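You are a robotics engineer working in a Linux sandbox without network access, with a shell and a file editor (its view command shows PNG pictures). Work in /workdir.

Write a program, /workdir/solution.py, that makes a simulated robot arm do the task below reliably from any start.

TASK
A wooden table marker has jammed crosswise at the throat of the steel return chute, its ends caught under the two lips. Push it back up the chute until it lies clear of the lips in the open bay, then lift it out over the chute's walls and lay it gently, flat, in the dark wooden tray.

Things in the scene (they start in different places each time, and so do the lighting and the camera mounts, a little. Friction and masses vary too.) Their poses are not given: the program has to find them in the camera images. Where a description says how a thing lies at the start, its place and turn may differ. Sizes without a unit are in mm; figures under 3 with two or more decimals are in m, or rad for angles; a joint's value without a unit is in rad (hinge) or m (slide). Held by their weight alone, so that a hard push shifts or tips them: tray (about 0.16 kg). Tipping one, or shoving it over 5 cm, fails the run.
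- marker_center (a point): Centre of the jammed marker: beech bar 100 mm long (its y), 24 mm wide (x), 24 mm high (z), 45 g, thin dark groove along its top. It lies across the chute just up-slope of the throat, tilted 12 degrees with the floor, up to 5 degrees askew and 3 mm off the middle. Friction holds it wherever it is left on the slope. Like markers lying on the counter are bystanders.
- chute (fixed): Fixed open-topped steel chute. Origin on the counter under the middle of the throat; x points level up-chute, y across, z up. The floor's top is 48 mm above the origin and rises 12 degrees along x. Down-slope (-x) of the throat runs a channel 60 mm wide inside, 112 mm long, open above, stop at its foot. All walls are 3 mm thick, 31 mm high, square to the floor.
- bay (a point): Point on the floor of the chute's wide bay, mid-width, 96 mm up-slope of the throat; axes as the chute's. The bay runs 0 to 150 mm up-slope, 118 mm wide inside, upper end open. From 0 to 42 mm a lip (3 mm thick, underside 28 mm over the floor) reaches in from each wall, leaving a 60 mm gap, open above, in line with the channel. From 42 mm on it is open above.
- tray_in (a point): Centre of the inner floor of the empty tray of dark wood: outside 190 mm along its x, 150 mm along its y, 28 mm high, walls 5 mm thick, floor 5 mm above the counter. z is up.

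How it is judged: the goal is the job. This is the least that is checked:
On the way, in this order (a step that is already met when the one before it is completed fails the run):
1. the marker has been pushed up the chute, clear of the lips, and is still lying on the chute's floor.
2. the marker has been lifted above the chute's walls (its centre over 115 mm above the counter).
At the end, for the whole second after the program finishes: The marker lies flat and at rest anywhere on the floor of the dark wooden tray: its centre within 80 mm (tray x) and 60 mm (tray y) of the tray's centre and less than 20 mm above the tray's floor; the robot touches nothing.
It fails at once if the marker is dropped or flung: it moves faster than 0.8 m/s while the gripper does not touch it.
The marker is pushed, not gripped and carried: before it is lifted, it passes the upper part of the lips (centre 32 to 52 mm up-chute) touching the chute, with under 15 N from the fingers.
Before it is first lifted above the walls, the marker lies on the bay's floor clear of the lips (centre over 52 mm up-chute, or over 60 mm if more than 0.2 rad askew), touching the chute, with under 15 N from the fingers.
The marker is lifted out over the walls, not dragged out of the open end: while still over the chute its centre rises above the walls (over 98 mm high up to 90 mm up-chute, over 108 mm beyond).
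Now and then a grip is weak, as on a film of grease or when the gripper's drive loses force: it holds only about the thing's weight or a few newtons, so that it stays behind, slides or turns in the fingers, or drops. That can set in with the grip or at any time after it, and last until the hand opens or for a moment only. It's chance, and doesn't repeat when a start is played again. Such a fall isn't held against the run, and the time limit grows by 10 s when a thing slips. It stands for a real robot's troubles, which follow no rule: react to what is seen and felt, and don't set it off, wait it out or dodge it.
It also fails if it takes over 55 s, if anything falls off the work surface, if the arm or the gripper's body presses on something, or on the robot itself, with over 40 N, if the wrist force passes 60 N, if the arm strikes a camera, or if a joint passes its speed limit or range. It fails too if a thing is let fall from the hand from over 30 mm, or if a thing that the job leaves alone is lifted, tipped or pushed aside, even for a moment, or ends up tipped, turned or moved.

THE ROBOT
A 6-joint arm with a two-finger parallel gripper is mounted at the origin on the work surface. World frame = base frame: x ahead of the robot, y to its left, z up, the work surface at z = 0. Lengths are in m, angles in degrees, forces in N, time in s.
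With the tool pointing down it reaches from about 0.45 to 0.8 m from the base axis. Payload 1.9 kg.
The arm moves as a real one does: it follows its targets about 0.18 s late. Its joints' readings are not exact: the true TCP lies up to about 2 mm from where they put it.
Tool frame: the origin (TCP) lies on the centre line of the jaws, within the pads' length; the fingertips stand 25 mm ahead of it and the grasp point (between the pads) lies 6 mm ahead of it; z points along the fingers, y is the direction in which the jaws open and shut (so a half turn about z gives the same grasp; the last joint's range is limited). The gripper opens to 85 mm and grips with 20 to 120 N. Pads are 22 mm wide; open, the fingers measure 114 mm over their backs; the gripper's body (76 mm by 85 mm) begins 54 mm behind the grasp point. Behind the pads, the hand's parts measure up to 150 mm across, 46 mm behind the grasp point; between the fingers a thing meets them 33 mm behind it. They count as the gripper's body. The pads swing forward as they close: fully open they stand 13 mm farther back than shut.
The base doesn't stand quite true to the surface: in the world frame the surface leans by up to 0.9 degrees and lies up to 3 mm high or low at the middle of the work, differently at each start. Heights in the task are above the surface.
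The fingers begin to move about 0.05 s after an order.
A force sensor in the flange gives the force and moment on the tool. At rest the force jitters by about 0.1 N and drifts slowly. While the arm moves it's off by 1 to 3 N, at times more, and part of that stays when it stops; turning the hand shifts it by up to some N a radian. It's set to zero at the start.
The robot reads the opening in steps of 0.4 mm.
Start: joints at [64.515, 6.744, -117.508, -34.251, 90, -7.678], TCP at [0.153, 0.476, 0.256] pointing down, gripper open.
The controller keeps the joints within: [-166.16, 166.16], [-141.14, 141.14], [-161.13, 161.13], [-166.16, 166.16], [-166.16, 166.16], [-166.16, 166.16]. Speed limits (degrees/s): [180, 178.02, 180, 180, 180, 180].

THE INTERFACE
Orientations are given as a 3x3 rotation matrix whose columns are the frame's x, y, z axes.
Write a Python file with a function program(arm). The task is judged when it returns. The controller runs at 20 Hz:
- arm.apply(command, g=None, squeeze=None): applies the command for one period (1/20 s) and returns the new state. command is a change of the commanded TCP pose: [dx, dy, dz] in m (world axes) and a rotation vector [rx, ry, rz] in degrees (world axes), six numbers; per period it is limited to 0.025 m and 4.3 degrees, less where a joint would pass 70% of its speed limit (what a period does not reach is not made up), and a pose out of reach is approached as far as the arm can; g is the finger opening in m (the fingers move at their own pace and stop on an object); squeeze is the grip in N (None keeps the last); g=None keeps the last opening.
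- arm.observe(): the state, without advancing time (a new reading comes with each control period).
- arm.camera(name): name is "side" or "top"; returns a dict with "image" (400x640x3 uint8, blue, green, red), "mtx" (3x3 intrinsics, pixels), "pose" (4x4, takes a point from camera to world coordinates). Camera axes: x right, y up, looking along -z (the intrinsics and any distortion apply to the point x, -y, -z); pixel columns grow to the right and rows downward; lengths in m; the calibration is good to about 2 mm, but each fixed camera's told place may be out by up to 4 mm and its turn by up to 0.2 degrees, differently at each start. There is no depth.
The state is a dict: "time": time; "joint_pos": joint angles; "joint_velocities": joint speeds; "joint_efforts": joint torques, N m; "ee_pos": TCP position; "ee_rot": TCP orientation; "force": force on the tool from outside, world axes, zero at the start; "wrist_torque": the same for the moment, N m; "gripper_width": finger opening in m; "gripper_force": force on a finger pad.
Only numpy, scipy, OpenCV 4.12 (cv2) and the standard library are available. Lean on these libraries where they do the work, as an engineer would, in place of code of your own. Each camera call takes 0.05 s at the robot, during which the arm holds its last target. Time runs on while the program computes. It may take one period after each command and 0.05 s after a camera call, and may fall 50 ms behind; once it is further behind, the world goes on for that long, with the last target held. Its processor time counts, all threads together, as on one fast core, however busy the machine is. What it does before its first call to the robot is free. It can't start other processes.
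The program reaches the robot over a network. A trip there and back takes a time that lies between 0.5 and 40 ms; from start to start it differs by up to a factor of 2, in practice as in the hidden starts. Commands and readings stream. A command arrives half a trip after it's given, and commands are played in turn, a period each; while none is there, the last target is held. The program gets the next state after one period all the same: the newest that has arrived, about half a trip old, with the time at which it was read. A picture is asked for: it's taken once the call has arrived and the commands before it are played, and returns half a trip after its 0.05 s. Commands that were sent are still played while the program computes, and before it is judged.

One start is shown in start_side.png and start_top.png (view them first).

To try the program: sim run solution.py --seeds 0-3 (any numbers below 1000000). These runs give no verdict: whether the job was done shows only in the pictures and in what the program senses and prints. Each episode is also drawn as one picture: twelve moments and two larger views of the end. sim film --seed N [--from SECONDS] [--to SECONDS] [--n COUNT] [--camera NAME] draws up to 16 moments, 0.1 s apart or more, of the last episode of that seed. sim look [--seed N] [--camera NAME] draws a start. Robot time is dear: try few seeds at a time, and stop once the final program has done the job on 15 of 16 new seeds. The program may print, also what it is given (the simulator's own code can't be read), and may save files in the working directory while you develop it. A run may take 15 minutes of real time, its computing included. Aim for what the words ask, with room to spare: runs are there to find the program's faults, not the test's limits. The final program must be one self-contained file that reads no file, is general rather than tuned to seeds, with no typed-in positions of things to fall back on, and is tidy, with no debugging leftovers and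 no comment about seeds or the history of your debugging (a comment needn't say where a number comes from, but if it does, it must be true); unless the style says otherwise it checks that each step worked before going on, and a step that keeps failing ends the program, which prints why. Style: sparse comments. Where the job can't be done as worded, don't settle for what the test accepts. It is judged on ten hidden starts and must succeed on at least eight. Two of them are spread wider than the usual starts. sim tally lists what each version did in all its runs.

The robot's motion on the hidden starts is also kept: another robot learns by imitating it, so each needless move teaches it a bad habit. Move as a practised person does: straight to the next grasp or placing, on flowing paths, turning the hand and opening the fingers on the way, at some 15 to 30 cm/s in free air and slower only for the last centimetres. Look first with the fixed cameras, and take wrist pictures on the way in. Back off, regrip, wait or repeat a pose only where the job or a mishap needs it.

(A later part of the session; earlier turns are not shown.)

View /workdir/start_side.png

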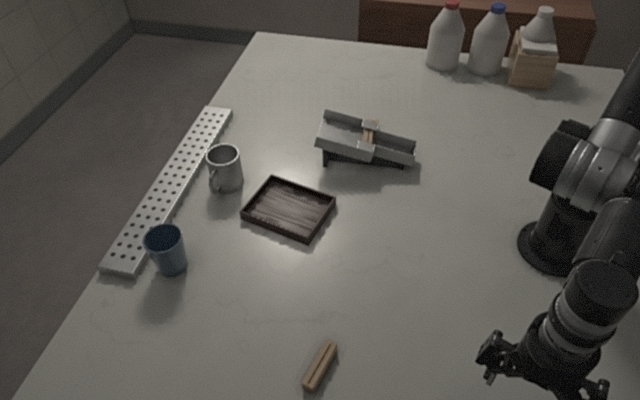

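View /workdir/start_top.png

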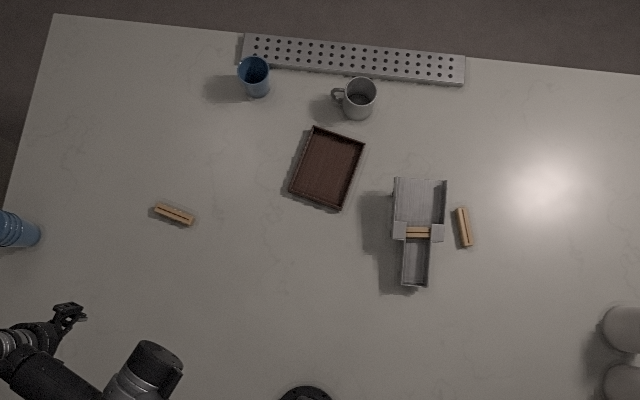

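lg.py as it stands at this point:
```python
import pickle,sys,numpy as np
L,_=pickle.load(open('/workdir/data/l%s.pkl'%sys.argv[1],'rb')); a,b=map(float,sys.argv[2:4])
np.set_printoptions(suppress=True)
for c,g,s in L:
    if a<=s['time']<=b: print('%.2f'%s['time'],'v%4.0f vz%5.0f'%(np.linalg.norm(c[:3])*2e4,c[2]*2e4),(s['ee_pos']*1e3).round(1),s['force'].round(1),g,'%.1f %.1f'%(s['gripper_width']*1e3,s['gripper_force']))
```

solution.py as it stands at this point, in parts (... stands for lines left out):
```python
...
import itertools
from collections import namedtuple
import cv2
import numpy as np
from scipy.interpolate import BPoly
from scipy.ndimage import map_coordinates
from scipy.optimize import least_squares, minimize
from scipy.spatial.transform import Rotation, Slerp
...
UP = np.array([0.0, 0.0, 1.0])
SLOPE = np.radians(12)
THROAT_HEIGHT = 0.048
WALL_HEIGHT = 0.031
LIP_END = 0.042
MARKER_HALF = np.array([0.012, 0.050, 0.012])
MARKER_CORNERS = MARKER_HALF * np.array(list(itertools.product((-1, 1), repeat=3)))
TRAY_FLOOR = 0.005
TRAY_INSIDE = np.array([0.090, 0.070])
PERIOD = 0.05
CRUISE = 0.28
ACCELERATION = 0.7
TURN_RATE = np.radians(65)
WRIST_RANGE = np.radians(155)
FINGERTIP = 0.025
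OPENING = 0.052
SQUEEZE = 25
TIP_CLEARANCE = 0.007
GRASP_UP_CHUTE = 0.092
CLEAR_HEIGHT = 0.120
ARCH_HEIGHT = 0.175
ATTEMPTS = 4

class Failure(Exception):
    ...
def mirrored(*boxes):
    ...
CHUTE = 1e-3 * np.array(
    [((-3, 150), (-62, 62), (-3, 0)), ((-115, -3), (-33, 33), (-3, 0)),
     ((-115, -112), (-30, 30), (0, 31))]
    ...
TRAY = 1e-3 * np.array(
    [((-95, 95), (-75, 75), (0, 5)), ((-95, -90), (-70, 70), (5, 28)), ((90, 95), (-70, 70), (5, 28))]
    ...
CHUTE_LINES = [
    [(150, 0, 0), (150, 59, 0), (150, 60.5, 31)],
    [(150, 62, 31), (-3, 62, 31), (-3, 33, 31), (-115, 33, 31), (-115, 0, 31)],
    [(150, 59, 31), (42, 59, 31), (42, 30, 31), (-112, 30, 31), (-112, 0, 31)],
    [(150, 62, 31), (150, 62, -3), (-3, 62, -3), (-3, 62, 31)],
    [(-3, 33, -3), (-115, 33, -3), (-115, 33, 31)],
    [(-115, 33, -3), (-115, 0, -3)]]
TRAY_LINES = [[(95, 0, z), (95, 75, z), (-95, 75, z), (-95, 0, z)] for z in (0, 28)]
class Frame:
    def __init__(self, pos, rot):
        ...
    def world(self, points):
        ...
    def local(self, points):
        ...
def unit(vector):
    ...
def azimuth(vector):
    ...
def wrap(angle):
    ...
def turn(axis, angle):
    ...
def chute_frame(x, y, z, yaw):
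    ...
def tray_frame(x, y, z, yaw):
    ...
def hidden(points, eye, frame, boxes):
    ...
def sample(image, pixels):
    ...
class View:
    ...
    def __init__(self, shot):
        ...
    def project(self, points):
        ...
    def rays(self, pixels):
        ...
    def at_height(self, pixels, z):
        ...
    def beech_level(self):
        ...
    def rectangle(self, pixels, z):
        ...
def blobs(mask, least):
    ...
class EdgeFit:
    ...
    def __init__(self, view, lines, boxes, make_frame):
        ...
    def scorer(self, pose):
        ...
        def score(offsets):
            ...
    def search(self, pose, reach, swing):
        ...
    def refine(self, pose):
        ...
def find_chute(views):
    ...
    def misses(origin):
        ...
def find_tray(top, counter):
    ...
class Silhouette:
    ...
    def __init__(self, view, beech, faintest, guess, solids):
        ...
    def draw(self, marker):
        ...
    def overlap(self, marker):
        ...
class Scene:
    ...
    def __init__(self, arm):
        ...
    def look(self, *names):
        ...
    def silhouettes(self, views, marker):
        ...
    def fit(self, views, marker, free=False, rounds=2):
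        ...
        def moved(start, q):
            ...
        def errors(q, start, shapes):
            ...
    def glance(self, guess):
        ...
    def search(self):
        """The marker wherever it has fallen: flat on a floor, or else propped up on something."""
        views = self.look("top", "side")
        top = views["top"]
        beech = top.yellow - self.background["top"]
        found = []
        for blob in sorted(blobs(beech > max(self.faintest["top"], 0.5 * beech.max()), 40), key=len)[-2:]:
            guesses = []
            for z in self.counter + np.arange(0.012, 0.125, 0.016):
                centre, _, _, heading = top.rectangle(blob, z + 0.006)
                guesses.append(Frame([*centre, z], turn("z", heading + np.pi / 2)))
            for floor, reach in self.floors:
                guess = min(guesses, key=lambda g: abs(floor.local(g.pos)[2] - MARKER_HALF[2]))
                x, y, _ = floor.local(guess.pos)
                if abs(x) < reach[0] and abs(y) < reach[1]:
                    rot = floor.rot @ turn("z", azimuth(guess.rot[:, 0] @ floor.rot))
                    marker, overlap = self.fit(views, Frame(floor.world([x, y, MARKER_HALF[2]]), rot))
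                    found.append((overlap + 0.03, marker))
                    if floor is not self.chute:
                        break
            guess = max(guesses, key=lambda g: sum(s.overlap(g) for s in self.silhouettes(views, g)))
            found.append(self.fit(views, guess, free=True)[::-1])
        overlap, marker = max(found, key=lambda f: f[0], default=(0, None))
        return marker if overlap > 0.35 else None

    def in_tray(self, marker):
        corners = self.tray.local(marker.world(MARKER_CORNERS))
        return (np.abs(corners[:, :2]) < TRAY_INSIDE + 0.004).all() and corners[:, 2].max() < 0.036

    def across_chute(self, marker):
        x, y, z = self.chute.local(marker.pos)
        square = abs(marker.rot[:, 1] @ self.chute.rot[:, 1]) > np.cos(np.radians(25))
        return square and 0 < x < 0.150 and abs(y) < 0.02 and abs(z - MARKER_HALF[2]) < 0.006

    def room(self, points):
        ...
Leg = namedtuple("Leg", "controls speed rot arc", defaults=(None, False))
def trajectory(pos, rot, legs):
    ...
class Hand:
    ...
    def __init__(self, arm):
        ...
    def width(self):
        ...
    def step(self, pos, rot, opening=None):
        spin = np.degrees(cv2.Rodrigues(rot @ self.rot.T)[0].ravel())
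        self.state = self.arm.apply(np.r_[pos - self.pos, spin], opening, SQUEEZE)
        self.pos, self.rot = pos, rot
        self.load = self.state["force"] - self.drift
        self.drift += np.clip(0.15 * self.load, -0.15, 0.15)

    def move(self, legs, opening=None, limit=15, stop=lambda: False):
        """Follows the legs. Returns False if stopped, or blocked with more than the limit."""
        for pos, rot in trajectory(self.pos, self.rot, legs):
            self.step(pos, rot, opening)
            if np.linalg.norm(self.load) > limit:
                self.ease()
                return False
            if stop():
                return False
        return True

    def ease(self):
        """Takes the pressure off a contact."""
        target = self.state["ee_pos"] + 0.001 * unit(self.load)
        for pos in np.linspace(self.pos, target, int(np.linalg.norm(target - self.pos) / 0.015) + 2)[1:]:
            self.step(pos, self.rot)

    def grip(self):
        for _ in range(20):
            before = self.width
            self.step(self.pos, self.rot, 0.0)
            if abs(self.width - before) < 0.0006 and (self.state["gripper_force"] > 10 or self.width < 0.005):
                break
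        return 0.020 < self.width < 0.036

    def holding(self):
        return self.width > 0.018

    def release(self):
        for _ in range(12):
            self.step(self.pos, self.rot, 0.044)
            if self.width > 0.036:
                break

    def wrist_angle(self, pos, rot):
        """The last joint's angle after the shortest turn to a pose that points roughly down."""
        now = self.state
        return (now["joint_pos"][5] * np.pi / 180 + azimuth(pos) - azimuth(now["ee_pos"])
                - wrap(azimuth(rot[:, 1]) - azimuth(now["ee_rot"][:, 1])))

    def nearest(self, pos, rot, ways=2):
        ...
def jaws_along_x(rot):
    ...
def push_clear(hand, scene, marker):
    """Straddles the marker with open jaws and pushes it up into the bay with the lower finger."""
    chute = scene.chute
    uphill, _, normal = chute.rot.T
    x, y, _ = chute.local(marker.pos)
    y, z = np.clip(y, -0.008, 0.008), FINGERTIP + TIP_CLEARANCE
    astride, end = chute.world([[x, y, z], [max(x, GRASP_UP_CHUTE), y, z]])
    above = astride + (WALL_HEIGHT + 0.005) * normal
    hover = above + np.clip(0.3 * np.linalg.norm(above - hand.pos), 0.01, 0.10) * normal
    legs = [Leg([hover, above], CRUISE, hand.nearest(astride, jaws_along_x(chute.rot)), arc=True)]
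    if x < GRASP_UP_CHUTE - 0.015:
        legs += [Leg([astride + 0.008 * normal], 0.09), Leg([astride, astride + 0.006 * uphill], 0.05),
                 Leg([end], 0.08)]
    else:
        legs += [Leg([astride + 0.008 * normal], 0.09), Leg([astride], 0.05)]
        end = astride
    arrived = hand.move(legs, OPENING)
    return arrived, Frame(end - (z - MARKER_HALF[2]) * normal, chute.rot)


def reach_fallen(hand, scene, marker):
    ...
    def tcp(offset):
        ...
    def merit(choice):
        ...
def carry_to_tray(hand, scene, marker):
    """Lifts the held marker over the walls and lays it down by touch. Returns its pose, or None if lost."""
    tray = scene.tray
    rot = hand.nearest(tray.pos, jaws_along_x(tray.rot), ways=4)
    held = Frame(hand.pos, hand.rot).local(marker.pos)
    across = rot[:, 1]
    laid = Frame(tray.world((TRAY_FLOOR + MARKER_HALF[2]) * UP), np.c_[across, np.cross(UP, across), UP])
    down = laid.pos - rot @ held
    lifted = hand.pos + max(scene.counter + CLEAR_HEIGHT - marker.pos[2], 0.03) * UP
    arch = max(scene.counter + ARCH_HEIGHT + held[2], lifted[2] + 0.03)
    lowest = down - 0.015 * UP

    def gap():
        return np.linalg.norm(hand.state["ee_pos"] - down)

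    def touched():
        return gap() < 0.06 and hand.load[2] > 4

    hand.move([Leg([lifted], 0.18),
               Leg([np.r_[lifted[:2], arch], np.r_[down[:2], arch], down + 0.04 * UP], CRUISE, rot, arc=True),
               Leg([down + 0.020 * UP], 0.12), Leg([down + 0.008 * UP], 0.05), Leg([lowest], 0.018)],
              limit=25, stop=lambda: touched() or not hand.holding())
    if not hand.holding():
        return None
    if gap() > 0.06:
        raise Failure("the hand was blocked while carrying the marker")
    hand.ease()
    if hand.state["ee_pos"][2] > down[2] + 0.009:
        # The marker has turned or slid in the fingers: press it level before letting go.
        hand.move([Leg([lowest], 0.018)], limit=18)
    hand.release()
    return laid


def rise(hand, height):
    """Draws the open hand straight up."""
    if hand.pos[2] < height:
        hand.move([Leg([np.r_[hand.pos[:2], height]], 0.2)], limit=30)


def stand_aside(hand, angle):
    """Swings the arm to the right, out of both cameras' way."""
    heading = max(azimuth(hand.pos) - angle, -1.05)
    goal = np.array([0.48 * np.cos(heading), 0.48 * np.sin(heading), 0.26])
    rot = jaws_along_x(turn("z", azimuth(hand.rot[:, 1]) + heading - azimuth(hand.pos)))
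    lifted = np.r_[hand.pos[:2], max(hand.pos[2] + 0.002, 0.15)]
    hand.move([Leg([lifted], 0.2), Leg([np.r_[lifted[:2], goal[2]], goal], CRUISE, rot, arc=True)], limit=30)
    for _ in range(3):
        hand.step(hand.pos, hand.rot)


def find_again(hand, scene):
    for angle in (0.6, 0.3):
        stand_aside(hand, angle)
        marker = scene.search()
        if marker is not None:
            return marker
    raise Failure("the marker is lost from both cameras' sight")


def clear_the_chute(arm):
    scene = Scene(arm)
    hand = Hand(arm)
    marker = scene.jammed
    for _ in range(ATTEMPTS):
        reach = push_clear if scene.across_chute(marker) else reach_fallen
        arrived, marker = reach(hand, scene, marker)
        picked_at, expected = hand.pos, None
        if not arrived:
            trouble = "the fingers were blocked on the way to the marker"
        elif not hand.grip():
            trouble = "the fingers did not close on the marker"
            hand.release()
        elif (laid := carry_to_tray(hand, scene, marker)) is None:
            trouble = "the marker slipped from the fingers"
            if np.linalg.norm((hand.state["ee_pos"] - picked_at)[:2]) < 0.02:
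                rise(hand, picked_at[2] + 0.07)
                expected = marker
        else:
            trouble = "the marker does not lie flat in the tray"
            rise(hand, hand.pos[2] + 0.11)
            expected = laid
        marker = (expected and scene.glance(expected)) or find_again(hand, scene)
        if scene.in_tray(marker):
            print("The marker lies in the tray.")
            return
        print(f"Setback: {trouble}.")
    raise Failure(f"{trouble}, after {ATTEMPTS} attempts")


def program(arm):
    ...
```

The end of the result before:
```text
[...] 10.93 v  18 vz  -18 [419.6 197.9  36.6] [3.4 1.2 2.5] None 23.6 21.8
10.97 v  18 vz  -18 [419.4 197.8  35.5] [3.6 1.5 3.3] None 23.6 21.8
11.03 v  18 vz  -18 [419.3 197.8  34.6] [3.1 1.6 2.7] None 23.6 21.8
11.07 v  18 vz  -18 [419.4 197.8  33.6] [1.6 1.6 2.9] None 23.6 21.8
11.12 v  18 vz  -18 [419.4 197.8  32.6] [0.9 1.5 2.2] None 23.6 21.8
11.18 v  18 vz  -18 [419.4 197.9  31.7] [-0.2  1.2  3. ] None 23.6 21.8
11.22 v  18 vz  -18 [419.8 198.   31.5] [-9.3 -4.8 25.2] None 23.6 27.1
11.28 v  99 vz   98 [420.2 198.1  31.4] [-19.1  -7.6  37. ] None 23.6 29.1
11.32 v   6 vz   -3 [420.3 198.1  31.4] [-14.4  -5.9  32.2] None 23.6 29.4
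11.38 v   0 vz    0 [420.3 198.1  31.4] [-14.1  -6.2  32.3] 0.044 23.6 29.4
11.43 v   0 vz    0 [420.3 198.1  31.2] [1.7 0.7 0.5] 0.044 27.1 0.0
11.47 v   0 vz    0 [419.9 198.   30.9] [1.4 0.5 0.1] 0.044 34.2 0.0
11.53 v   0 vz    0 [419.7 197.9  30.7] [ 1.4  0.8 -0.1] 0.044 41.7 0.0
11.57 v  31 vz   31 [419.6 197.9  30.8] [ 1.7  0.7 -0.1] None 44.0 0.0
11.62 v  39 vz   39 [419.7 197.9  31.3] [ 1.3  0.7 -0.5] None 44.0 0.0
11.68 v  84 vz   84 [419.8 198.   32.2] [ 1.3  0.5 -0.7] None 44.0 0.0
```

```bash
cd /workdir; sim film --seed 1 --from 7.7 --to 11.3 --n 6 --camera side; python lg.py 724490 7.9 10.4 | awk 'NR%3==0'
```

```text
picture: /workdir/pics/part_0_1.png
8.03 v 128 vz   90 [660.7 -94.3 131.2] [0.9 3.2 0.3] None 23.6 21.9
8.18 v 230 vz   71 [660.3 -87.5 150.7] [2.  1.6 1. ] None 23.6 21.8
8.32 v 277 vz   41 [651.7 -65.8 163. ] [1.3 2.4 0.3] None 23.6 21.8
8.47 v 277 vz   18 [637.2 -33.1 171.8] [ 2.2  2.4 -0.6] None 23.6 21.8
8.62 v 277 vz    0 [618.7   2.7 176.7] [1.9 3.  0.6] None 23.6 21.8
8.78 v 277 vz  -17 [597.   37.9 178.4] [ 1.7  1.9 -0.2] None 23.6 21.8
8.93 v 277 vz  -35 [572.6  71.5 177.4] [ 1.1  2.2 -0.8] None 23.6 21.8
9.07 v 277 vz  -60 [545.9 103.  173.8] [ 1.1  1.  -0.7] None 23.6 21.8
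9.22 v 277 vz  -95 [516.1 131.8 165.8] [ 2.9  2.1 -0.3] None 23.6 21.8
9.38 v 273 vz -151 [485.7 157.5 154.2] [ 0.8  0.2 -0.3] None 23.6 21.8
9.53 v 210 vz -177 [457.4 178.7 138.9] [ 0.3  2.  -0.3] None 23.6 21.8
9.68 v 115 vz -114 [436.2 192.  115.2] [ 1.5  1.9 -1. ] None 23.6 21.8
9.82 v 114 vz -114 [425.8 197.3  92.6] [ 1.6  1.6 -0.4] None 23.6 21.8
9.97 v  52 vz  -52 [423.3 198.8  76. ] [ 0.8  1.4 -0.9] None 23.6 21.8
10.12 v  49 vz  -49 [422.4 199.   62.8] [1.3 1.3 0.4] None 23.6 21.8
10.28 v  18 vz  -18 [421.7 198.7  53.5] [ 1.4  0.6 -0.4] None 23.6 21.8
```

```bash
cd /workdir; python -c "
import cv2;i=cv2.imread('pics/part_0_1.png');print(i.shape)"
```

View /workdir/pics/part_0_1.png

```text
(600, 1200, 3)
```

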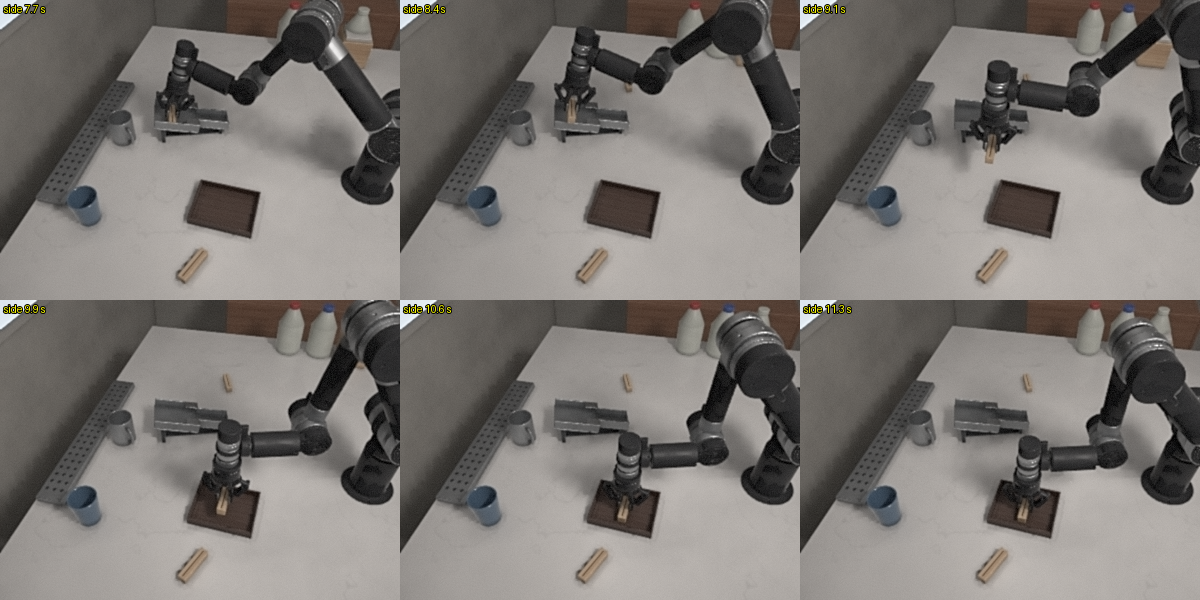

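```bash
cd /workdir; python - <<'E'
s=open('solution.py').read()
def rep(a,b):
    global s
    assert s.count(a)==1,a
    s=s.replace(a,b)
a=s.index('    def move(self'); b=s.index('    def wrist_angle')
s=s[:a]+'''    def move(self, legs, opening=None, limit=15, stop=lambda: False):
        """Follows the legs. Returns False if stopped, or blocked with more than the limit."""
        for pos, rot in trajectory(self.pos, self.rot, legs):
            self.step(pos, rot, opening)
            if stop():
                return False
            if np.linalg.norm(self.load) > limit:
                self.ease()
                return False
        return True

    def ease(self, opening=None):
        """Takes the pressure off a contact."""
        target = self.state["ee_pos"] + 0.001 * unit(self.load)
        for pos in np.linspace(self.pos, target, int(np.linalg.norm(target - self.pos) / 0.015) + 2)[1:]:
            self.step(pos, self.rot, opening)

    def grip(self):
        for _ in range(20):
            self.step(self.pos, self.rot, 0.0)
            if self.state["gripper_force"] > 10 and self.width < 0.027 or not self.holding():
                break
        return self.holding() and self.width < 0.036

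    def holding(self):
        return self.width > 0.018

    def release(self):
        opening = min(max(self.width, 0.024) + 0.020, 0.085)
        self.ease(opening)
        for _ in range(12):
            if self.width > opening - 0.012:
                break
            self.step(self.pos, self.rot)

'''+s[b:]
rep('''        return gap() < 0.06 and hand.load[2] > 4
''','''        return hand.load[2] > (2.5 if gap() < 0.012 else 5) and gap() < 0.06
''')
rep('''Leg([down + 0.020 * UP], 0.12), Leg([down + 0.008 * UP], 0.05), Leg([lowest], 0.018)],''','''Leg([down + 0.016 * UP], 0.12), Leg([down + 0.006 * UP], 0.06), Leg([lowest], 0.014)],''')
rep('''    hand.ease()
    if hand.state["ee_pos"][2] > down[2] + 0.009:
        # The marker has turned or slid in the fingers: press it level before letting go.
''','''    if hand.state["ee_pos"][2] > down[2] + 0.009:
        # The marker has turned or slid in the fingers: press it level before letting go.
        hand.ease()
''')
rep('hand.move([Leg([lowest], 0.018)], limit=18)','hand.move([Leg([lowest], 0.02)], limit=25, stop=lambda: hand.load[2] > 12)')
open('solution.py','w').write(s)
E
for p in 2:11 3:14 4:19 5:25; do python mk.py "[${p#*:}]"; sim run dev.py --seeds ${p%:*}; done
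```

```text
seed 2: ran (16.06 s, 0.12 s of it while the program computed)
  peaks (forces smoothed over 0.04 s; joint_speed as a share of its limit): {'wrist_N': 11.27, 'joint_speed': 0.19}
  printed:
    4.12 push_clear True (array([0.69 , 0.143, 0.078]), array([0.28, 0.96, 0.  ])) ee [0.6761 0.1471 0.0964] w 0.0519 [0.82]
    5.33 carry_to_tray  None ee [0.6718 0.0944 0.1716] w 0.0141 []
    7.58 search  (array([0.692, 0.147, 0.079]), array([-0.36, -0.93, -0.02])) ee [ 0.4163 -0.2401  0.2606] w 0.0000 [0.88, 0.0, 0.81]
    Setback: the marker slipped from the fingers.
    10.28 push_clear True (array([0.692, 0.147, 0.079]), array([0.28, 0.96, 0.  ])) ee [0.6858 0.1502 0.107 ] w 0.0519 []
    13.83 carry_to_tray  (array([ 0.544, -0.109,  0.017]), array([ 0.22,  0.98, -0.  ])) ee [ 0.5441 -0.1085  0.0341] w 0.0342 []
    14.75 glance  (array([ 0.55 , -0.112,  0.017]), array([0.19, 0.98, 0.  ])) ee [ 0.5428 -0.1081  0.1366] w 0.0440 [0.84]
    The marker lies in the tray.
    log 730990
seed 2 drawn, picture: /workdir/pics/film_28_2.png
1 run
seed 3: ran (16.02 s, 0.12 s of it while the program computed)
  peaks (forces smoothed over 0.04 s; joint_speed as a share of its limit): {'wrist_N': 6.18, 'joint_speed': 0.37}
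  printed:
    4.75 push_clear True (array([ 0.522, -0.12 ,  0.079]), array([-0.06,  1.  ,  0.  ])) ee [ 0.508  -0.1201  0.0964] w 0.0519 [0.85]
    6.10 carry_to_tray  None ee [ 0.5482 -0.0316  0.1745] w 0.0141 []
    8.14 search  (array([ 0.531, -0.098,  0.097]), array([ 0.25, -0.89, -0.39])) ee [ 0.407  -0.2555  0.2609] w 0.0000 [0.73, 0.02, 0.86]
    Setback: the marker slipped from the fingers.
    10.79 reach_fallen True (array([ 0.531, -0.098,  0.097]), array([ 0.25, -0.89, -0.39])) ee [ 0.534  -0.1071  0.1214] w 0.0519 []
    13.79 carry_to_tray  (array([0.558, 0.178, 0.017]), array([ 0.16,  0.99, -0.  ])) ee [0.5582 0.1783 0.0398] w 0.0358 []
    14.72 glance  (array([0.562, 0.173, 0.017]), array([0.14, 0.99, 0.  ])) ee [0.5592 0.1785 0.1452] w 0.0456 [0.8]
    The marker lies in the tray.
    log 730839
seed 3 drawn, picture: /workdir/pics/film_29_3.png
1 run
seed 4: ran (11.72 s, 0.05 s of it while the program computed)
  peaks (forces smoothed over 0.04 s; joint_speed as a share of its limit): {'wrist_N': 12.98, 'joint_speed': 0.19}
  printed:
    4.17 push_clear True (array([0.634, 0.057, 0.078]), array([0.29, 0.96, 0.  ])) ee [0.6202 0.0613 0.0963] w 0.0519 [0.81]
    4.97 carry_to_tray  None ee [0.6295 0.058  0.1291] w 0.0157 []
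    5.34 glance  (array([0.635, 0.061, 0.078]), array([ 0.23,  0.97, -0.01])) ee [0.6306 0.0516 0.1618] w 0.0000 [0.75]
    Setback: the marker slipped from the fingers.
    6.24 push_clear True (array([0.635, 0.061, 0.078]), array([0.29, 0.96, 0.  ])) ee [0.6289 0.0628 0.1059] w 0.0519 []
    9.49 carry_to_tray  (array([ 0.601, -0.233,  0.016]), array([ 0.17,  0.99, -0.  ])) ee [ 0.6015 -0.233   0.0392] w 0.0342 []
    10.41 glance  (array([ 0.598, -0.247,  0.016]), array([0.09, 1.  , 0.  ])) ee [ 0.6004 -0.2324  0.1424] w 0.0440 [0.79]
    The marker lies in the tray.
    log 724500
seed 4 drawn, picture: /workdir/pics/film_30_4.png
1 run
seed 5: ran (16.87 s, 0.05 s of it while the program computed)
  peaks (forces smoothed over 0.04 s; joint_speed as a share of its limit): {'wrist_N': 31.22, 'joint_speed': 0.23}
  printed:
    5.04 push_clear True (array([ 0.517, -0.213,  0.077]), array([0.16, 0.99, 0.  ])) ee [ 0.5029 -0.2107  0.095 ] w 0.0519 [0.76]
    6.94 carry_to_tray  None ee [0.5261 0.0236 0.1575] w 0.0153 []
    9.04 search  (array([ 0.565, -0.055,  0.021]), array([-0.7 , -0.71, -0.07])) ee [ 0.4303 -0.2137  0.2608] w 0.0000 [0.77, 0.87]
    Setback: the marker slipped from the fingers.
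    11.84 reach_fallen True (array([ 0.565, -0.055,  0.021]), array([-0.7 , -0.71, -0.07])) ee [ 0.5637 -0.0565  0.0471] w 0.0519 []
    14.64 carry_to_tray  (array([0.506, 0.092, 0.015]), array([ 0.22,  0.97, -0.  ])) ee [0.5077 0.092  0.0475] w 0.0326 []
    15.57 glance  (array([0.508, 0.08 , 0.015]), array([0.2 , 0.98, 0.  ])) ee [0.5096 0.0921 0.1516] w 0.0440 [0.81]
    The marker lies in the tray.
    log 728932
seed 5 drawn, picture: /workdir/pics/film_31_5.png
1 run
```

View /workdir/pics/film_31_5.png

```bash
cd /workdir; python lg.py 728932 11.3 12.6;echo;  python lg.py 728932 13.9 14.8; python lg.py 724500 4.1 5.0;python lg.py 724500 8.7 9.6
python - <<'E'
import pickle,cv2,numpy as np
r=[]
for k in (728932,730839):
    _,S=pickle.load(open('/workdir/data/l%d.pkl'%k,'rb'))
    r.append(np.hstack([cv2.resize(S[i][1]['image'][80:320,230:500],None,fx=3,fy=3,interpolation=cv2.INTER_CUBIC) for i in (2,3)]))
cv2.imwrite('/workdir/m0.png',np.vstack(r))
E
```

View /workdir/m0.png

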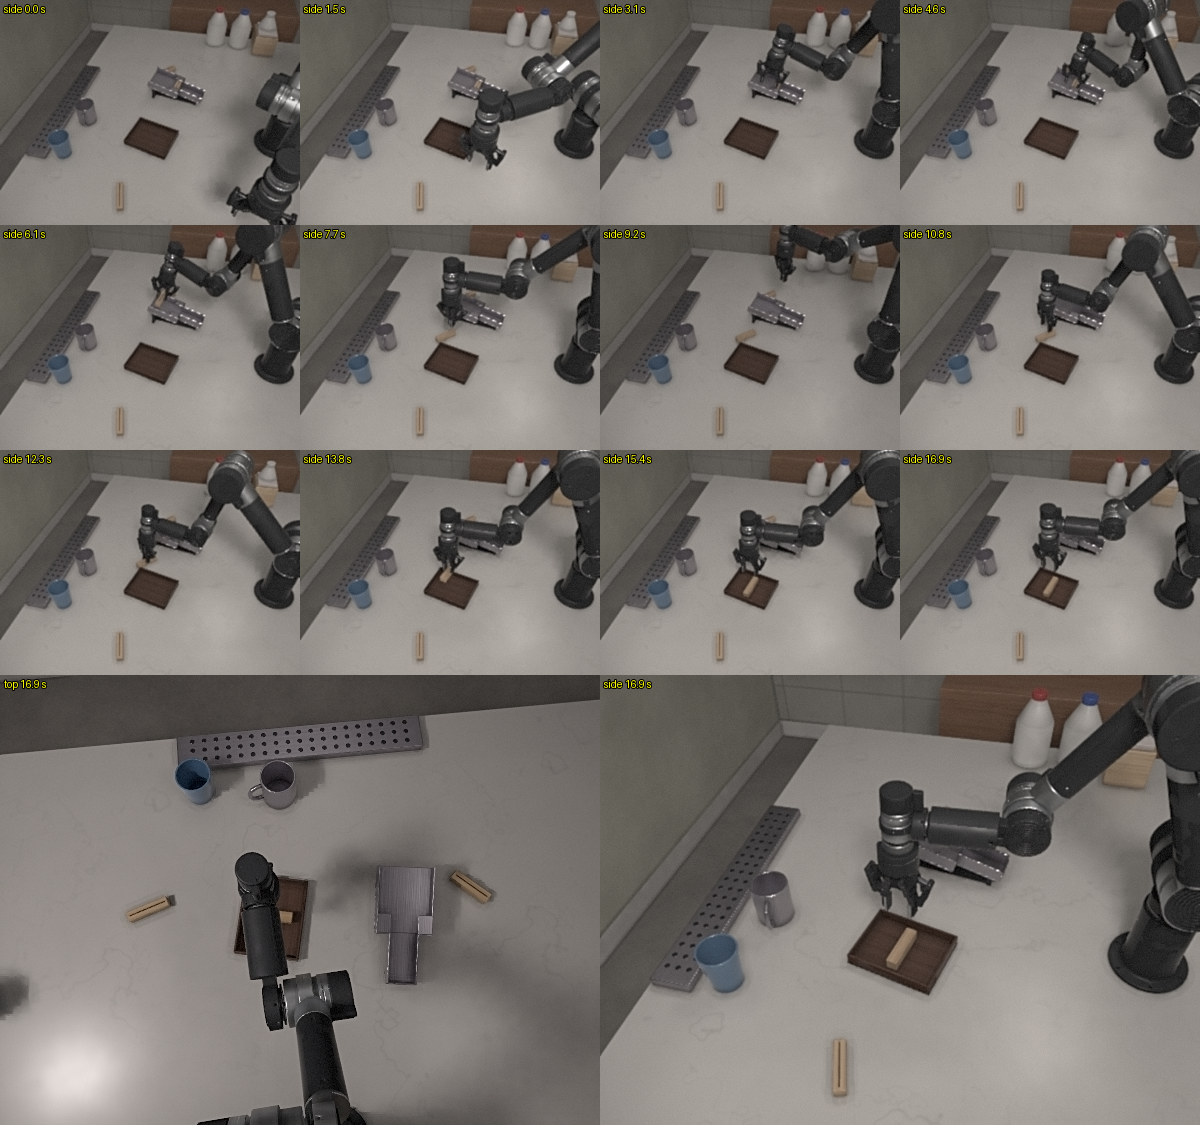

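```text
11.34 v  35 vz  -35 [562.9 -57.4  64.8] [ 1.8 -0.6  0.1] 0.052 51.9 0.0
11.39 v  35 vz  -35 [562.8 -57.3  62.8] [ 1.3 -0.   0.4] 0.052 51.9 0.0
11.44 v  35 vz  -35 [562.6 -57.1  60.9] [ 1.8 -0.3  0.7] 0.052 51.9 0.0
11.49 v  35 vz  -35 [562.5 -57.   58.9] [ 0.9 -0.3  0.5] 0.052 51.9 0.0
11.54 v  35 vz  -35 [562.3 -56.8  57. ] [ 1.5 -0.8  0.7] 0.052 51.9 0.0
11.59 v  35 vz  -35 [562.1 -56.7  55.1] [1.8 0.3 0.6] 0.052 51.9 0.0
11.64 v  35 vz  -35 [562.3 -56.6  53.3] [ 1.  -0.3  1.4] 0.052 51.9 0.0
11.69 v  35 vz  -35 [562.6 -56.5  51.8] [ 1.  -0.5  1.6] 0.052 51.9 0.0
11.74 v  35 vz  -35 [563.1 -56.5  50.3] [ 1.  -0.9  0.1] 0.052 51.9 0.0
11.79 v  32 vz  -32 [563.4 -56.5  48.7] [ 0.2 -1.   0.6] 0.052 51.9 0.0
11.84 v  17 vz  -17 [563.7 -56.5  47.1] [ 1.2 -0.7  0.7] 0.052 51.9 0.0
11.89 v   0 vz    0 [563.8 -56.4  45.5] [ 1.2 -1.   0.6] 0.0 51.9 0.0
11.94 v   0 vz    0 [563.9 -56.3  44. ] [ 1.7 -0.3 -0.2] 0.0 49.5 0.0
11.99 v   0 vz    0 [563.9 -56.3  42.9] [ 1.8 -0.3  0.7] 0.0 42.4 0.0
12.04 v   0 vz    0 [564.  -56.2  42.3] [ 1.6 -0.5  0.4] 0.0 35.0 0.2
12.09 v   0 vz    0 [564.2 -56.3  42.1] [ 2.1 -0.8  0.6] 0.0 27.5 0.2
12.14 v   0 vz    0 [564.4 -56.3  42.2] [ 0.5 -0.7  4.9] 0.0 22.8 25.9
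12.19 v  29 vz   29 [564.5 -56.3  42.2] [ 1.3 -0.5  2.4] None 22.8 25.5
12.24 v  42 vz   42 [564.5 -56.3  42.2] [ 0.  -0.8  3.3] None 22.8 25.6
12.29 v  85 vz   85 [564.5 -56.3  42.2] [-0.1 -0.7  3.2] None 22.8 25.6
12.34 v 121 vz  121 [564.6 -56.3  42.4] [ 1.3 -0.3 -0.4] None 22.8 25.3
12.39 v 156 vz  156 [564.5 -56.3  43.7] [ 2.1 -0.9 -0.7] None 22.8 25.3
12.44 v 178 vz  178 [564.5 -56.3  46.7] [ 1.6 -0.6 -1.6] None 22.8 25.3
12.49 v 179 vz  179 [565.  -56.4  51.9] [ 1.1 -0.2 -0.7] None 22.8 25.3
12.54 v 179 vz  179 [565.7 -56.6  58.9] [ 1.4 -1.1 -1.4] None 22.8 25.3
12.59 v 179 vz  179 [566.2 -56.7  66.8] [ 1.5 -0.9  0.1] None 22.8 25.3

13.94 v 119 vz -119 [512.   88.5 102.8] [ 0.  -0.5 -0.6] None 22.8 25.3
13.99 v 120 vz -120 [510.8  90.3  93.9] [ 0.5 -0.6  0.4] None 22.8 25.3
14.04 v 116 vz -116 [510.   91.4  86. ] [-0.  -0.3 -1.3] None 22.8 25.3
14.09 v  86 vz  -86 [509.6  92.   79. ] [-0.6 -0.3 -0. ] None 22.8 25.3
14.14 v  61 vz  -61 [509.4  92.4  72.5] [-0.8 -0.4  0.2] None 22.8 25.3
14.19 v  60 vz  -60 [509.2  92.6  66.7] [-0.1 -0.1  0.3] None 22.8 25.3
14.24 v  59 vz  -59 [509.   92.8  61.5] [ 0.7 -0.  -0.9] None 22.8 25.3
14.29 v  35 vz  -35 [508.9  92.8  57.2] [ 0.5 -0.7 -0.9] None 22.8 25.3
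14.34 v  15 vz  -15 [508.8  92.7  53.4] [-0.2 -0.5 -0.6] None 22.8 25.3
14.39 v  14 vz  -14 [508.7  92.3  50.2] [-1.1 -5.6  6.7] None 22.8 26.2
14.44 v 222 vz  218 [508.8  92.   48.2] [-10.4  -4.6  24.7] None 22.8 29.0
14.49 v  10 vz  -10 [509.   92.1  47.7] [-15.5  -2.5  34.1] None 22.8 31.8
14.54 v  40 vz  -40 [509.   92.1  47.9] [-1.4 -1.2  8.1] 0.044 22.8 28.9
14.59 v   0 vz    0 [508.4  92.1  47.8] [-0.3  0.  -0.4] None 25.5 0.0
14.64 v   0 vz    0 [507.7  92.   47.5] [ 0.3 -0.5  0.1] None 32.6 0.0
14.69 v  31 vz   31 [507.4  92.   47.4] [ 0.4 -0.7  0. ] None 40.1 0.0
14.74 v  39 vz   39 [507.2  92.   47.5] [-0.  -0.4 -0.1] None 44.0 0.0
14.79 v  84 vz   84 [507.2  92.   48. ] [-0.4 -1.   0.1] None 44.0 0.0
4.12 v  45 vz    9 [616.7  62.4  95.5] [ 0.2  0.7 -0.3] 0.052 51.9 0.2
4.17 v  24 vz    5 [620.2  61.3  96.3] [-0.8 -0.6 -0.7] 0.052 51.9 0.1
4.22 v   0 vz    0 [623.4  60.3  97. ] [ 1.2  0.4 -0.5] 0.0 51.9 0.1
4.28 v   0 vz    0 [625.8  59.5  97.6] [ 0.1  0.6 -1.2] 0.0 48.3 0.1
4.33 v   0 vz    0 [627.4  59.1  98. ] [ 0.   0.3 -0.4] 0.0 41.3 0.3
4.38 v   0 vz    0 [628.3  58.7  98.2] [-0.4  0.7 -0.3] 0.0 33.8 0.3
4.42 v   0 vz    0 [628.8  58.6  98.2] [-0.3  1.  -0.3] 0.0 26.3 0.3
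4.47 v   0 vz    0 [629.2  58.5  98.4] [-3.9  1.2  2.1] 0.0 23.6 27.7
4.53 v  19 vz   19 [629.4  58.5  98.4] [-1.   0.9  0.9] None 23.6 27.4
4.58 v  50 vz   50 [629.4  58.5  98.4] [-5.9  0.6  5.7] None 23.6 28.1
4.62 v  86 vz   86 [629.4  58.5  98.4] [-9.9  0.5 12. ] None 23.6 29.1
4.67 v 120 vz  120 [629.3  58.5  98.2] [1.2 1.  1.2] None 23.6 27.6
4.72 v 155 vz  155 [628.7  58.5  98.7] [ 0.2  0.6 -1.9] None 24.0 8.5
4.78 v 178 vz  178 [628.6  58.5 101.6] [ 0.6  0.1 -2. ] None 24.0 3.4
4.83 v 160 vz  160 [628.7  58.5 107.1] [ 0.7  0.6 -1.1] None 24.0 3.1
4.88 v 125 vz  124 [628.9  58.5 114.1] [ 1.3  1.3 -0.9] None 24.0 2.4
4.92 v 113 vz  104 [629.1  58.4 121.6] [ 0.2  1.2 -0.2] None 23.2 0.0
4.97 v 134 vz  102 [629.5  58.  129.1] [-0.   0.7 -1. ] None 15.7 0.0
8.74 v  60 vz  -60 [ 602.2 -230.4   64.5] [ 0.6 -0.2 -1.4] None 23.2 26.7
8.79 v  59 vz  -59 [ 601.7 -230.9   59.3] [ 0.8  0.1 -0.3] None 23.2 26.7
8.84 v  34 vz  -34 [ 601.4 -231.2   54.8] [ 0.7 -0.5 -0.6] None 23.2 26.7
8.89 v  14 vz  -14 [ 601.1 -231.5   51.1] [1.2 0.4 0.4] None 23.2 26.7
8.94 v  14 vz  -14 [ 600.8 -231.7   48. ] [ 0.9 -0.1 -0.9] None 23.2 26.7
8.99 v  14 vz  -14 [ 600.6 -231.9   45.7] [ 0.8  0.5 -0.9] None 23.2 26.7
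9.04 v  14 vz  -14 [ 600.6 -232.1   44.1] [ 0.4 -0.3 -0.1] None 23.2 26.7
9.09 v  14 vz  -14 [ 600.7 -232.3   43.1] [ 1.1 -0.4  0.2] None 23.2 26.7
9.14 v  14 vz  -14 [ 600.9 -232.5   42.3] [ 1.4 -0.3  0.6] None 23.2 26.7
9.19 v  14 vz  -14 [ 600.9 -232.6   41.5] [0.6 0.1 0.3] None 23.2 26.7
9.24 v  14 vz  -14 [ 601.  -232.7   40.8] [1.4 0.1 0.5] None 23.2 26.7
9.29 v  14 vz  -14 [ 600.9 -232.7   40. ] [ 0.7 -0.3  0.1] None 23.2 26.7
9.34 v  14 vz  -14 [ 601.  -232.7   39.4] [-4.8  2.4 10.8] None 23.2 28.0
9.39 v  94 vz   93 [ 601.5 -232.9   39.4] [-4.2  3.4 11.5] 0.044 23.6 28.2
9.44 v   0 vz    0 [ 601.5 -233.    39.1] [ 0.4 -0.2 -0.5] None 27.1 0.0
9.49 v   0 vz    0 [ 601.5 -233.    39.2] [ 0.5 -0.   0.2] None 34.2 0.0
9.54 v  31 vz   31 [ 601.5 -233.    39.2] [ 0.2 -0.1  0.7] None 41.7 0.0
9.59 v  39 vz   39 [ 601.5 -233.    39.2] [ 0.4 -0.4  0.5] None 44.0 0.0
```

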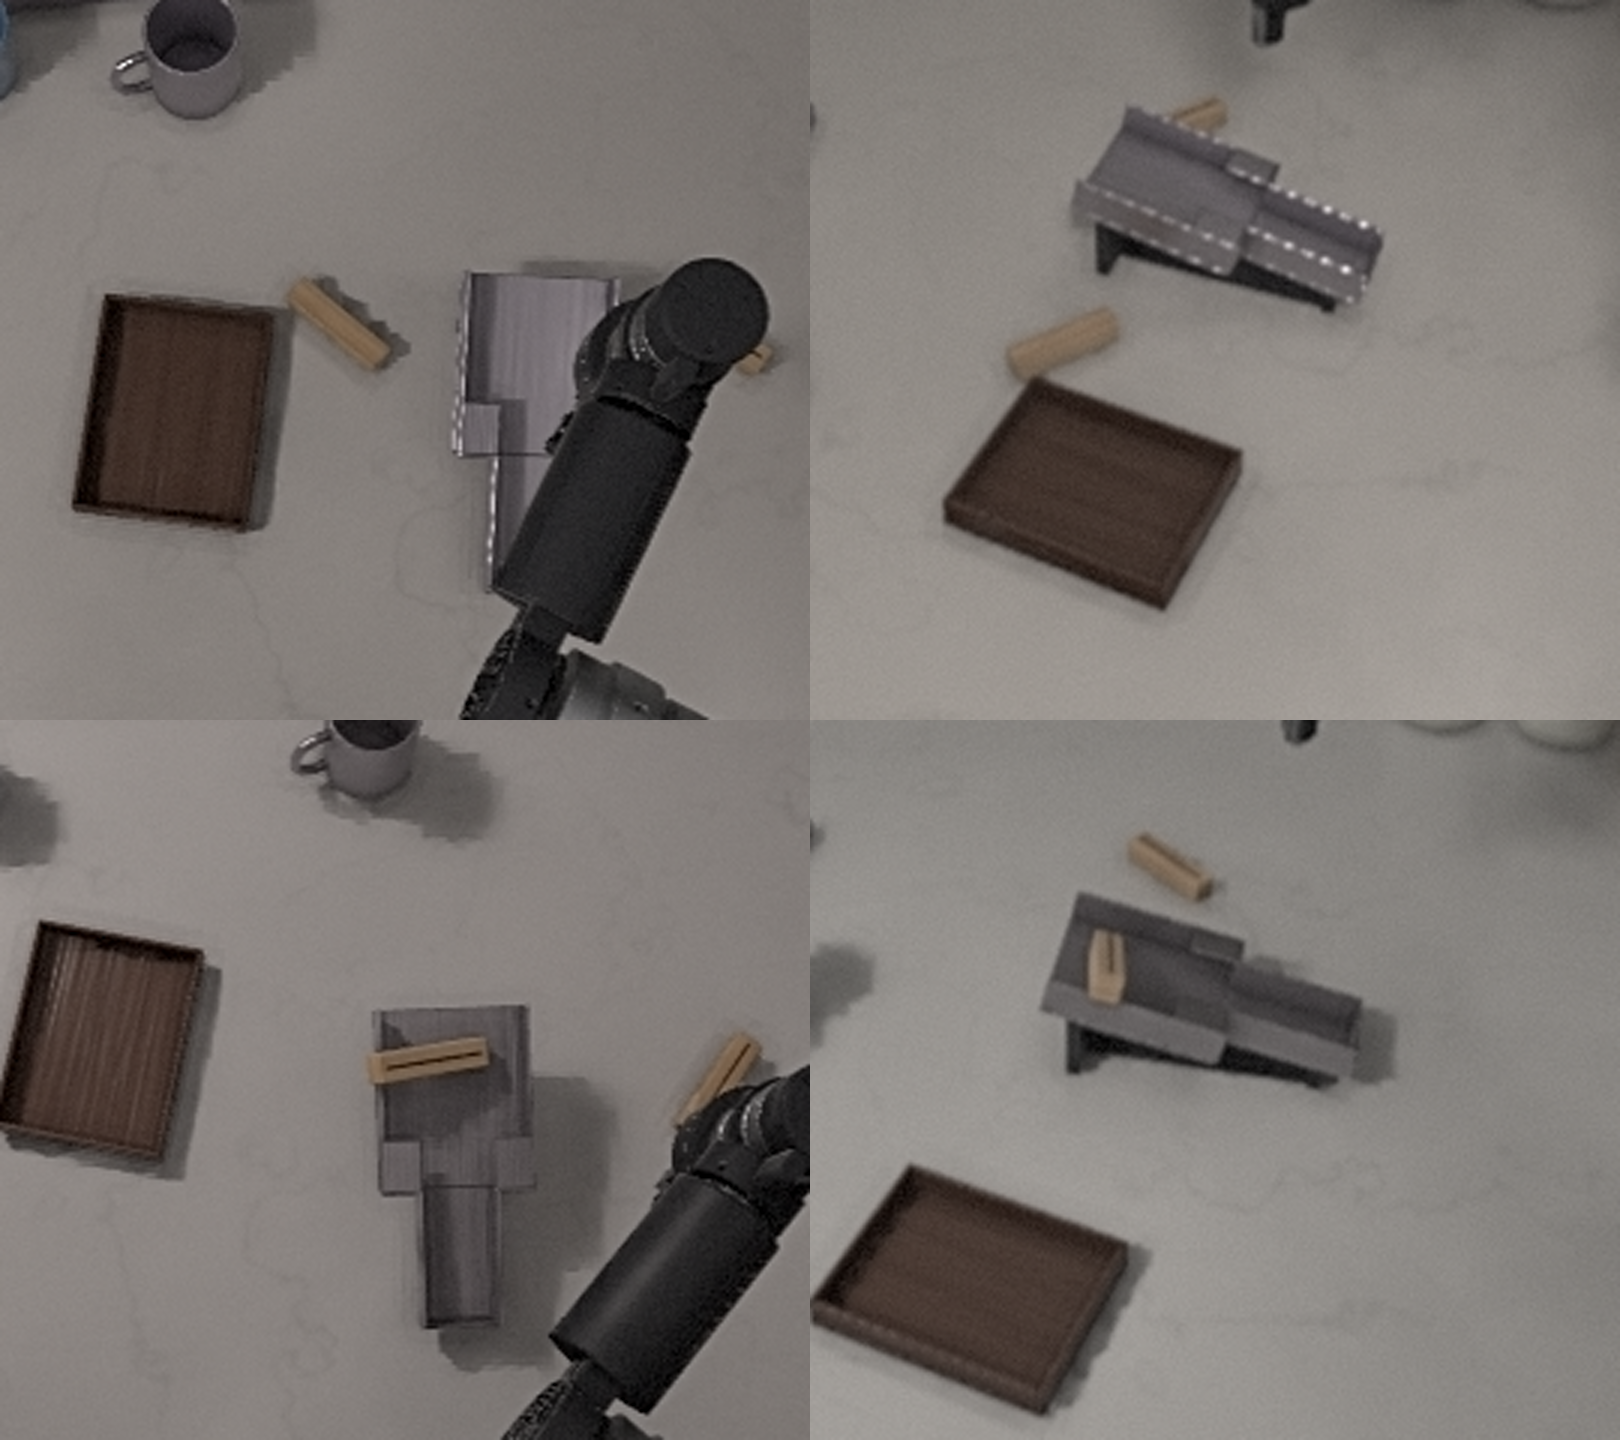

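```bash
cd /workdir; python - <<'E'
s=open('solution.py').read()
def rep(a,b):
    global s
    assert s.count(a)==1,a
    s=s.replace(a,b)
rep('''            found.append(self.fit(views, guess, free=True)[::-1])
''','''            marker, overlap = self.fit(views, guess, free=True)
            level = abs(marker.rot[2, 1]) < 0.15
            if not (level and any(np.linalg.norm(marker.pos - m.pos) < 0.015 for _, m in found)):
                found.append((overlap, marker))
''')
rep('SQUEEZE = 25','SQUEEZE = 20')
rep('''        for _ in range(20):
            self.step(self.pos, self.rot, 0.0)
            if self.state["gripper_force"] > 10 and self.width < 0.027 or not self.holding():
                break
''','''        widths = []
        for _ in range(20):
            self.step(self.pos, self.rot, 0.0)
            widths.append(self.width)
            firm = self.state["gripper_force"] > 10 and self.width < 0.027
            stalled = len(widths) > 4 and widths[-3] - widths[-1] < 0.0006
            if firm or stalled or not self.holding():
                break
''')
rep('Leg([down + 0.016 * UP], 0.12)','Leg([down + 0.022 * UP], 0.12)')
rep('''def stand_aside(hand, angle):
    """Swings the arm to the right, out of both cameras' way."""
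    heading = max(azimuth(hand.pos) - angle, -1.05)
''','''def stand_aside(hand, heading):
    """Swings the raised arm round its base."""
''')
rep('''def find_again(hand, scene):
    for angle in (0.6, 0.3):
        stand_aside(hand, angle)
''','''def find_again(hand, scene, picked_at):
    """Looks for the marker with the arm to the right of its path, out of both cameras' way."""
    rightmost = min(azimuth(hand.pos), azimuth(picked_at))
    for heading in (max(rightmost - 0.55, -1.0), max(rightmost - 0.9, -1.2)):
        stand_aside(hand, heading)
''')
rep('find_again(hand, scene)\n','find_again(hand, scene, picked_at)\n')
rep('''        square = abs(marker.rot[:, 1] @ self.chute.rot[:, 1]) > np.cos(np.radians(25))
        return square and 0 < x < 0.150 and abs(y) < 0.02 and abs(z - MARKER_HALF[2]) < 0.006
''','''        return self.skew(marker) < 0.55 and 0 < x < 0.150 and abs(y) < 0.02 and abs(z - MARKER_HALF[2]) < 0.006
''')
rep('''    def across_chute(''','''    def skew(self, marker):
        return np.arccos(min(abs(marker.rot[:, 1] @ self.chute.rot[:, 1]), 1))

    def across_chute(''')
rep('hand.move(legs, OPENING)','hand.move(legs, OPENING + 0.04 * max(scene.skew(marker) - 0.15, 0))')
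open('solution.py','w').write(s)
E
python - <<'E'
import pickle,glob,numpy as np
for f in glob.glob('/workdir/data/l*.pkl'):
    L,_=pickle.load(open(f,'rb')); J=np.array([s['joint_pos'] for _,_,s in L]); P=np.array([s['ee_pos'] for _,_,s in L]); k=J[:,2].argmin()
    print(f[-10:],J.min(0).round(),J.max(0).round(),np.hypot(*P[k,:2]).round(3),P[k,2].round(3),J[k].round())
E
for p in 6:17 7:31 9:20 11:28; do python mk.py "[${p#*:}]"; sim run dev.py --seeds ${p%:*}; done
```

```text
724490.pkl [ -20.    7. -137.  -91.   89. -129.] [ 65.  48. -99. -34.  98.  -8.] 0.465 0.076 [  17.   34. -137.  -80.   90.  -70.]
730839.pkl [ -40.    3. -146. -105.   88. -134.] [  65.   47. -103.  -21.  108.   -8.] 0.455 0.132 [ -26.   29. -146.  -96.   96. -119.]
724500.pkl [ -27.    7. -124.  -87.   85. -107.] [ 65.  51. -97. -34.  90.  -8.] 0.553 0.163 [   7.   29. -124.  -75.   85.  -66.]
727767.pkl [ -22.    7. -125.  -87.   84. -119.] [  65.   48. -109.  -34.   90.   -8.] 0.552 0.155 [   6.   30. -125.  -76.   85.  -64.]
730990.pkl [ -38.    3. -120.  -75.   84.  -96.] [ 65.  52. -91. -34.  90.  -8.] 0.48 0.261 [ -38.    3. -120.  -34.   90.  -78.]
728932.pkl [ -35.    3. -141. -102.   87. -115.] [  65.   46. -116.  -34.   95.   -8.] 0.477 0.139 [ -33.   28. -141.  -91.   95. -114.]
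seed 6: ran (17.07 s, 0.13 s of it while the program computed)
  peaks (forces smoothed over 0.04 s; joint_speed as a share of its limit): {'wrist_N': 13.2, 'joint_speed': 0.31}
  printed:
    3.77 push_clear True (array([0.63 , 0.243, 0.079]), array([0.08, 1.  , 0.  ])) ee [0.615  0.2447 0.0965] w 0.0519 [0.83]
    5.27 carry_to_tray  None ee [0.6637 0.1157 0.1746] w 0.0153 []
    7.48 search  (array([0.537, 0.1  , 0.012]), array([-0.87, -0.49,  0.  ])) ee [ 0.432  -0.2112  0.2608] w 0.0000 [0.85, 0.86]
    Setback: the marker slipped from the fingers.
    10.83 reach_fallen True (array([0.537, 0.1  , 0.012]), array([-0.87, -0.49,  0.  ])) ee [0.5356 0.1006 0.0372] w 0.0519 []
    14.83 carry_to_tray  (array([ 0.656, -0.173,  0.017]), array([ 1.  , -0.08,  0.  ])) ee [ 0.657  -0.1733  0.0353] w 0.0330 []
    15.76 glance  (array([ 0.656, -0.181,  0.017]), array([ 0.99, -0.1 ,  0.  ])) ee [ 0.6559 -0.1729  0.1386] w 0.0440 [0.7]
    The marker lies in the tray.
    log 724459
seed 6 drawn, picture: /workdir/pics/film_32_6.png
1 run
seed 7: ran (20.49 s)
  peaks (forces smoothed over 0.04 s; joint_speed as a share of its limit): {'wrist_N': 26.96, 'joint_speed': 0.26}
  printed:
    5.13 push_clear True (array([ 0.65 , -0.208,  0.078]), array([0.18, 0.98, 0.  ])) ee [ 0.6365 -0.205   0.0968] w 0.0519 [0.87]
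    7.33 carry_to_tray  None ee [0.5625 0.1044 0.1716] w 0.0141 []
    10.22 search  (array([0.656, 0.067, 0.012]), array([ 0.27, -0.96,  0.  ])) ee [ 0.3151 -0.3624  0.2608] w 0.0000 [0.83, 0.86]
    Setback: the marker slipped from the fingers.
    14.42 reach_fallen True (array([0.656, 0.067, 0.012]), array([ 0.27, -0.96,  0.  ])) ee [0.6546 0.0669 0.0365] w 0.0519 []
    18.27 carry_to_tray  (array([0.415, 0.259, 0.017]), array([-0.15,  0.99,  0.  ])) ee [0.4157 0.2593 0.0377] w 0.0346 []
    19.18 glance  (array([0.417, 0.251, 0.017]), array([-0.16,  0.99,  0.  ])) ee [0.4142 0.2587 0.1401] w 0.0440 [0.84]
    The marker lies in the tray.
    log 730938
seed 7 drawn, picture: /workdir/pics/film_33_7.png
1 run
seed 9: ran (16.91 s, 0.17 s of it while the program computed)
  peaks (forces smoothed over 0.04 s; joint_speed as a share of its limit): {'wrist_N': 44.44, 'joint_speed': 0.3}
  printed:
    4.31 push_clear True (array([0.545, 0.016, 0.077]), array([-0.19,  0.98,  0.  ])) ee [0.5311 0.0134 0.0947] w 0.0519 [0.84]
    5.96 carry_to_tray  None ee [0.4931 0.172  0.1443] w 0.0141 []
    8.78 search  (array([0.448, 0.151, 0.044]), array([ 0.42, -0.91,  0.02])) ee [ 0.417  -0.2383  0.2608] w 0.0000 [0.54, 0.83]
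    Setback: the marker slipped from the fingers.
    12.13 reach_fallen True (array([0.448, 0.151, 0.044]), array([ 0.42, -0.91,  0.02])) ee [0.4475 0.1522 0.0703] w 0.0519 []
    14.68 carry_to_tray  (array([0.476, 0.2  , 0.015]), array([-0.2 ,  0.98,  0.  ])) ee [0.4766 0.1993 0.0458] w 0.0338 []
    15.60 glance  (array([0.48 , 0.195, 0.015]), array([-0.2 ,  0.98,  0.  ])) ee [0.4787 0.2    0.1507] w 0.0440 [0.85]
    The marker lies in the tray.
    log 721951
seed 9 drawn, picture: /workdir/pics/film_34_9.png
1 run
seed 11: ran (16.07 s)
  peaks (forces smoothed over 0.04 s; joint_speed as a share of its limit): {'wrist_N': 9.77, 'joint_speed': 0.47}
  printed:
    4.03 push_clear True (array([0.572, 0.037, 0.079]), array([0.34, 0.94, 0.  ])) ee [0.5577 0.0427 0.0962] w 0.0519 [0.85]
    6.08 carry_to_tray  None ee [ 0.4177 -0.173   0.1239] w 0.0153 []
    8.23 search  (array([ 0.44 , -0.164,  0.036]), array([-0.35, -0.88, -0.33])) ee [ 0.2695 -0.3965  0.261 ] w 0.0000 [0.73, 0.86]
    Setback: the marker slipped from the fingers.
    11.23 reach_fallen True (array([ 0.44 , -0.164,  0.036]), array([-0.35, -0.88, -0.33])) ee [ 0.4366 -0.1712  0.0606] w 0.0519 []
    13.83 carry_to_tray  (array([ 0.399, -0.183,  0.017]), array([ 0.17,  0.99, -0.  ])) ee [ 0.3985 -0.182   0.043 ] w 0.0330 []
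    14.76 glance  (array([ 0.397, -0.198,  0.017]), array([0.14, 0.99, 0.  ])) ee [ 0.3991 -0.1819  0.1476] w 0.0440 [0.81]
    The marker lies in the tray.
    log 726631
seed 11 drawn, picture: /workdir/pics/film_35_11.png
1 run
```

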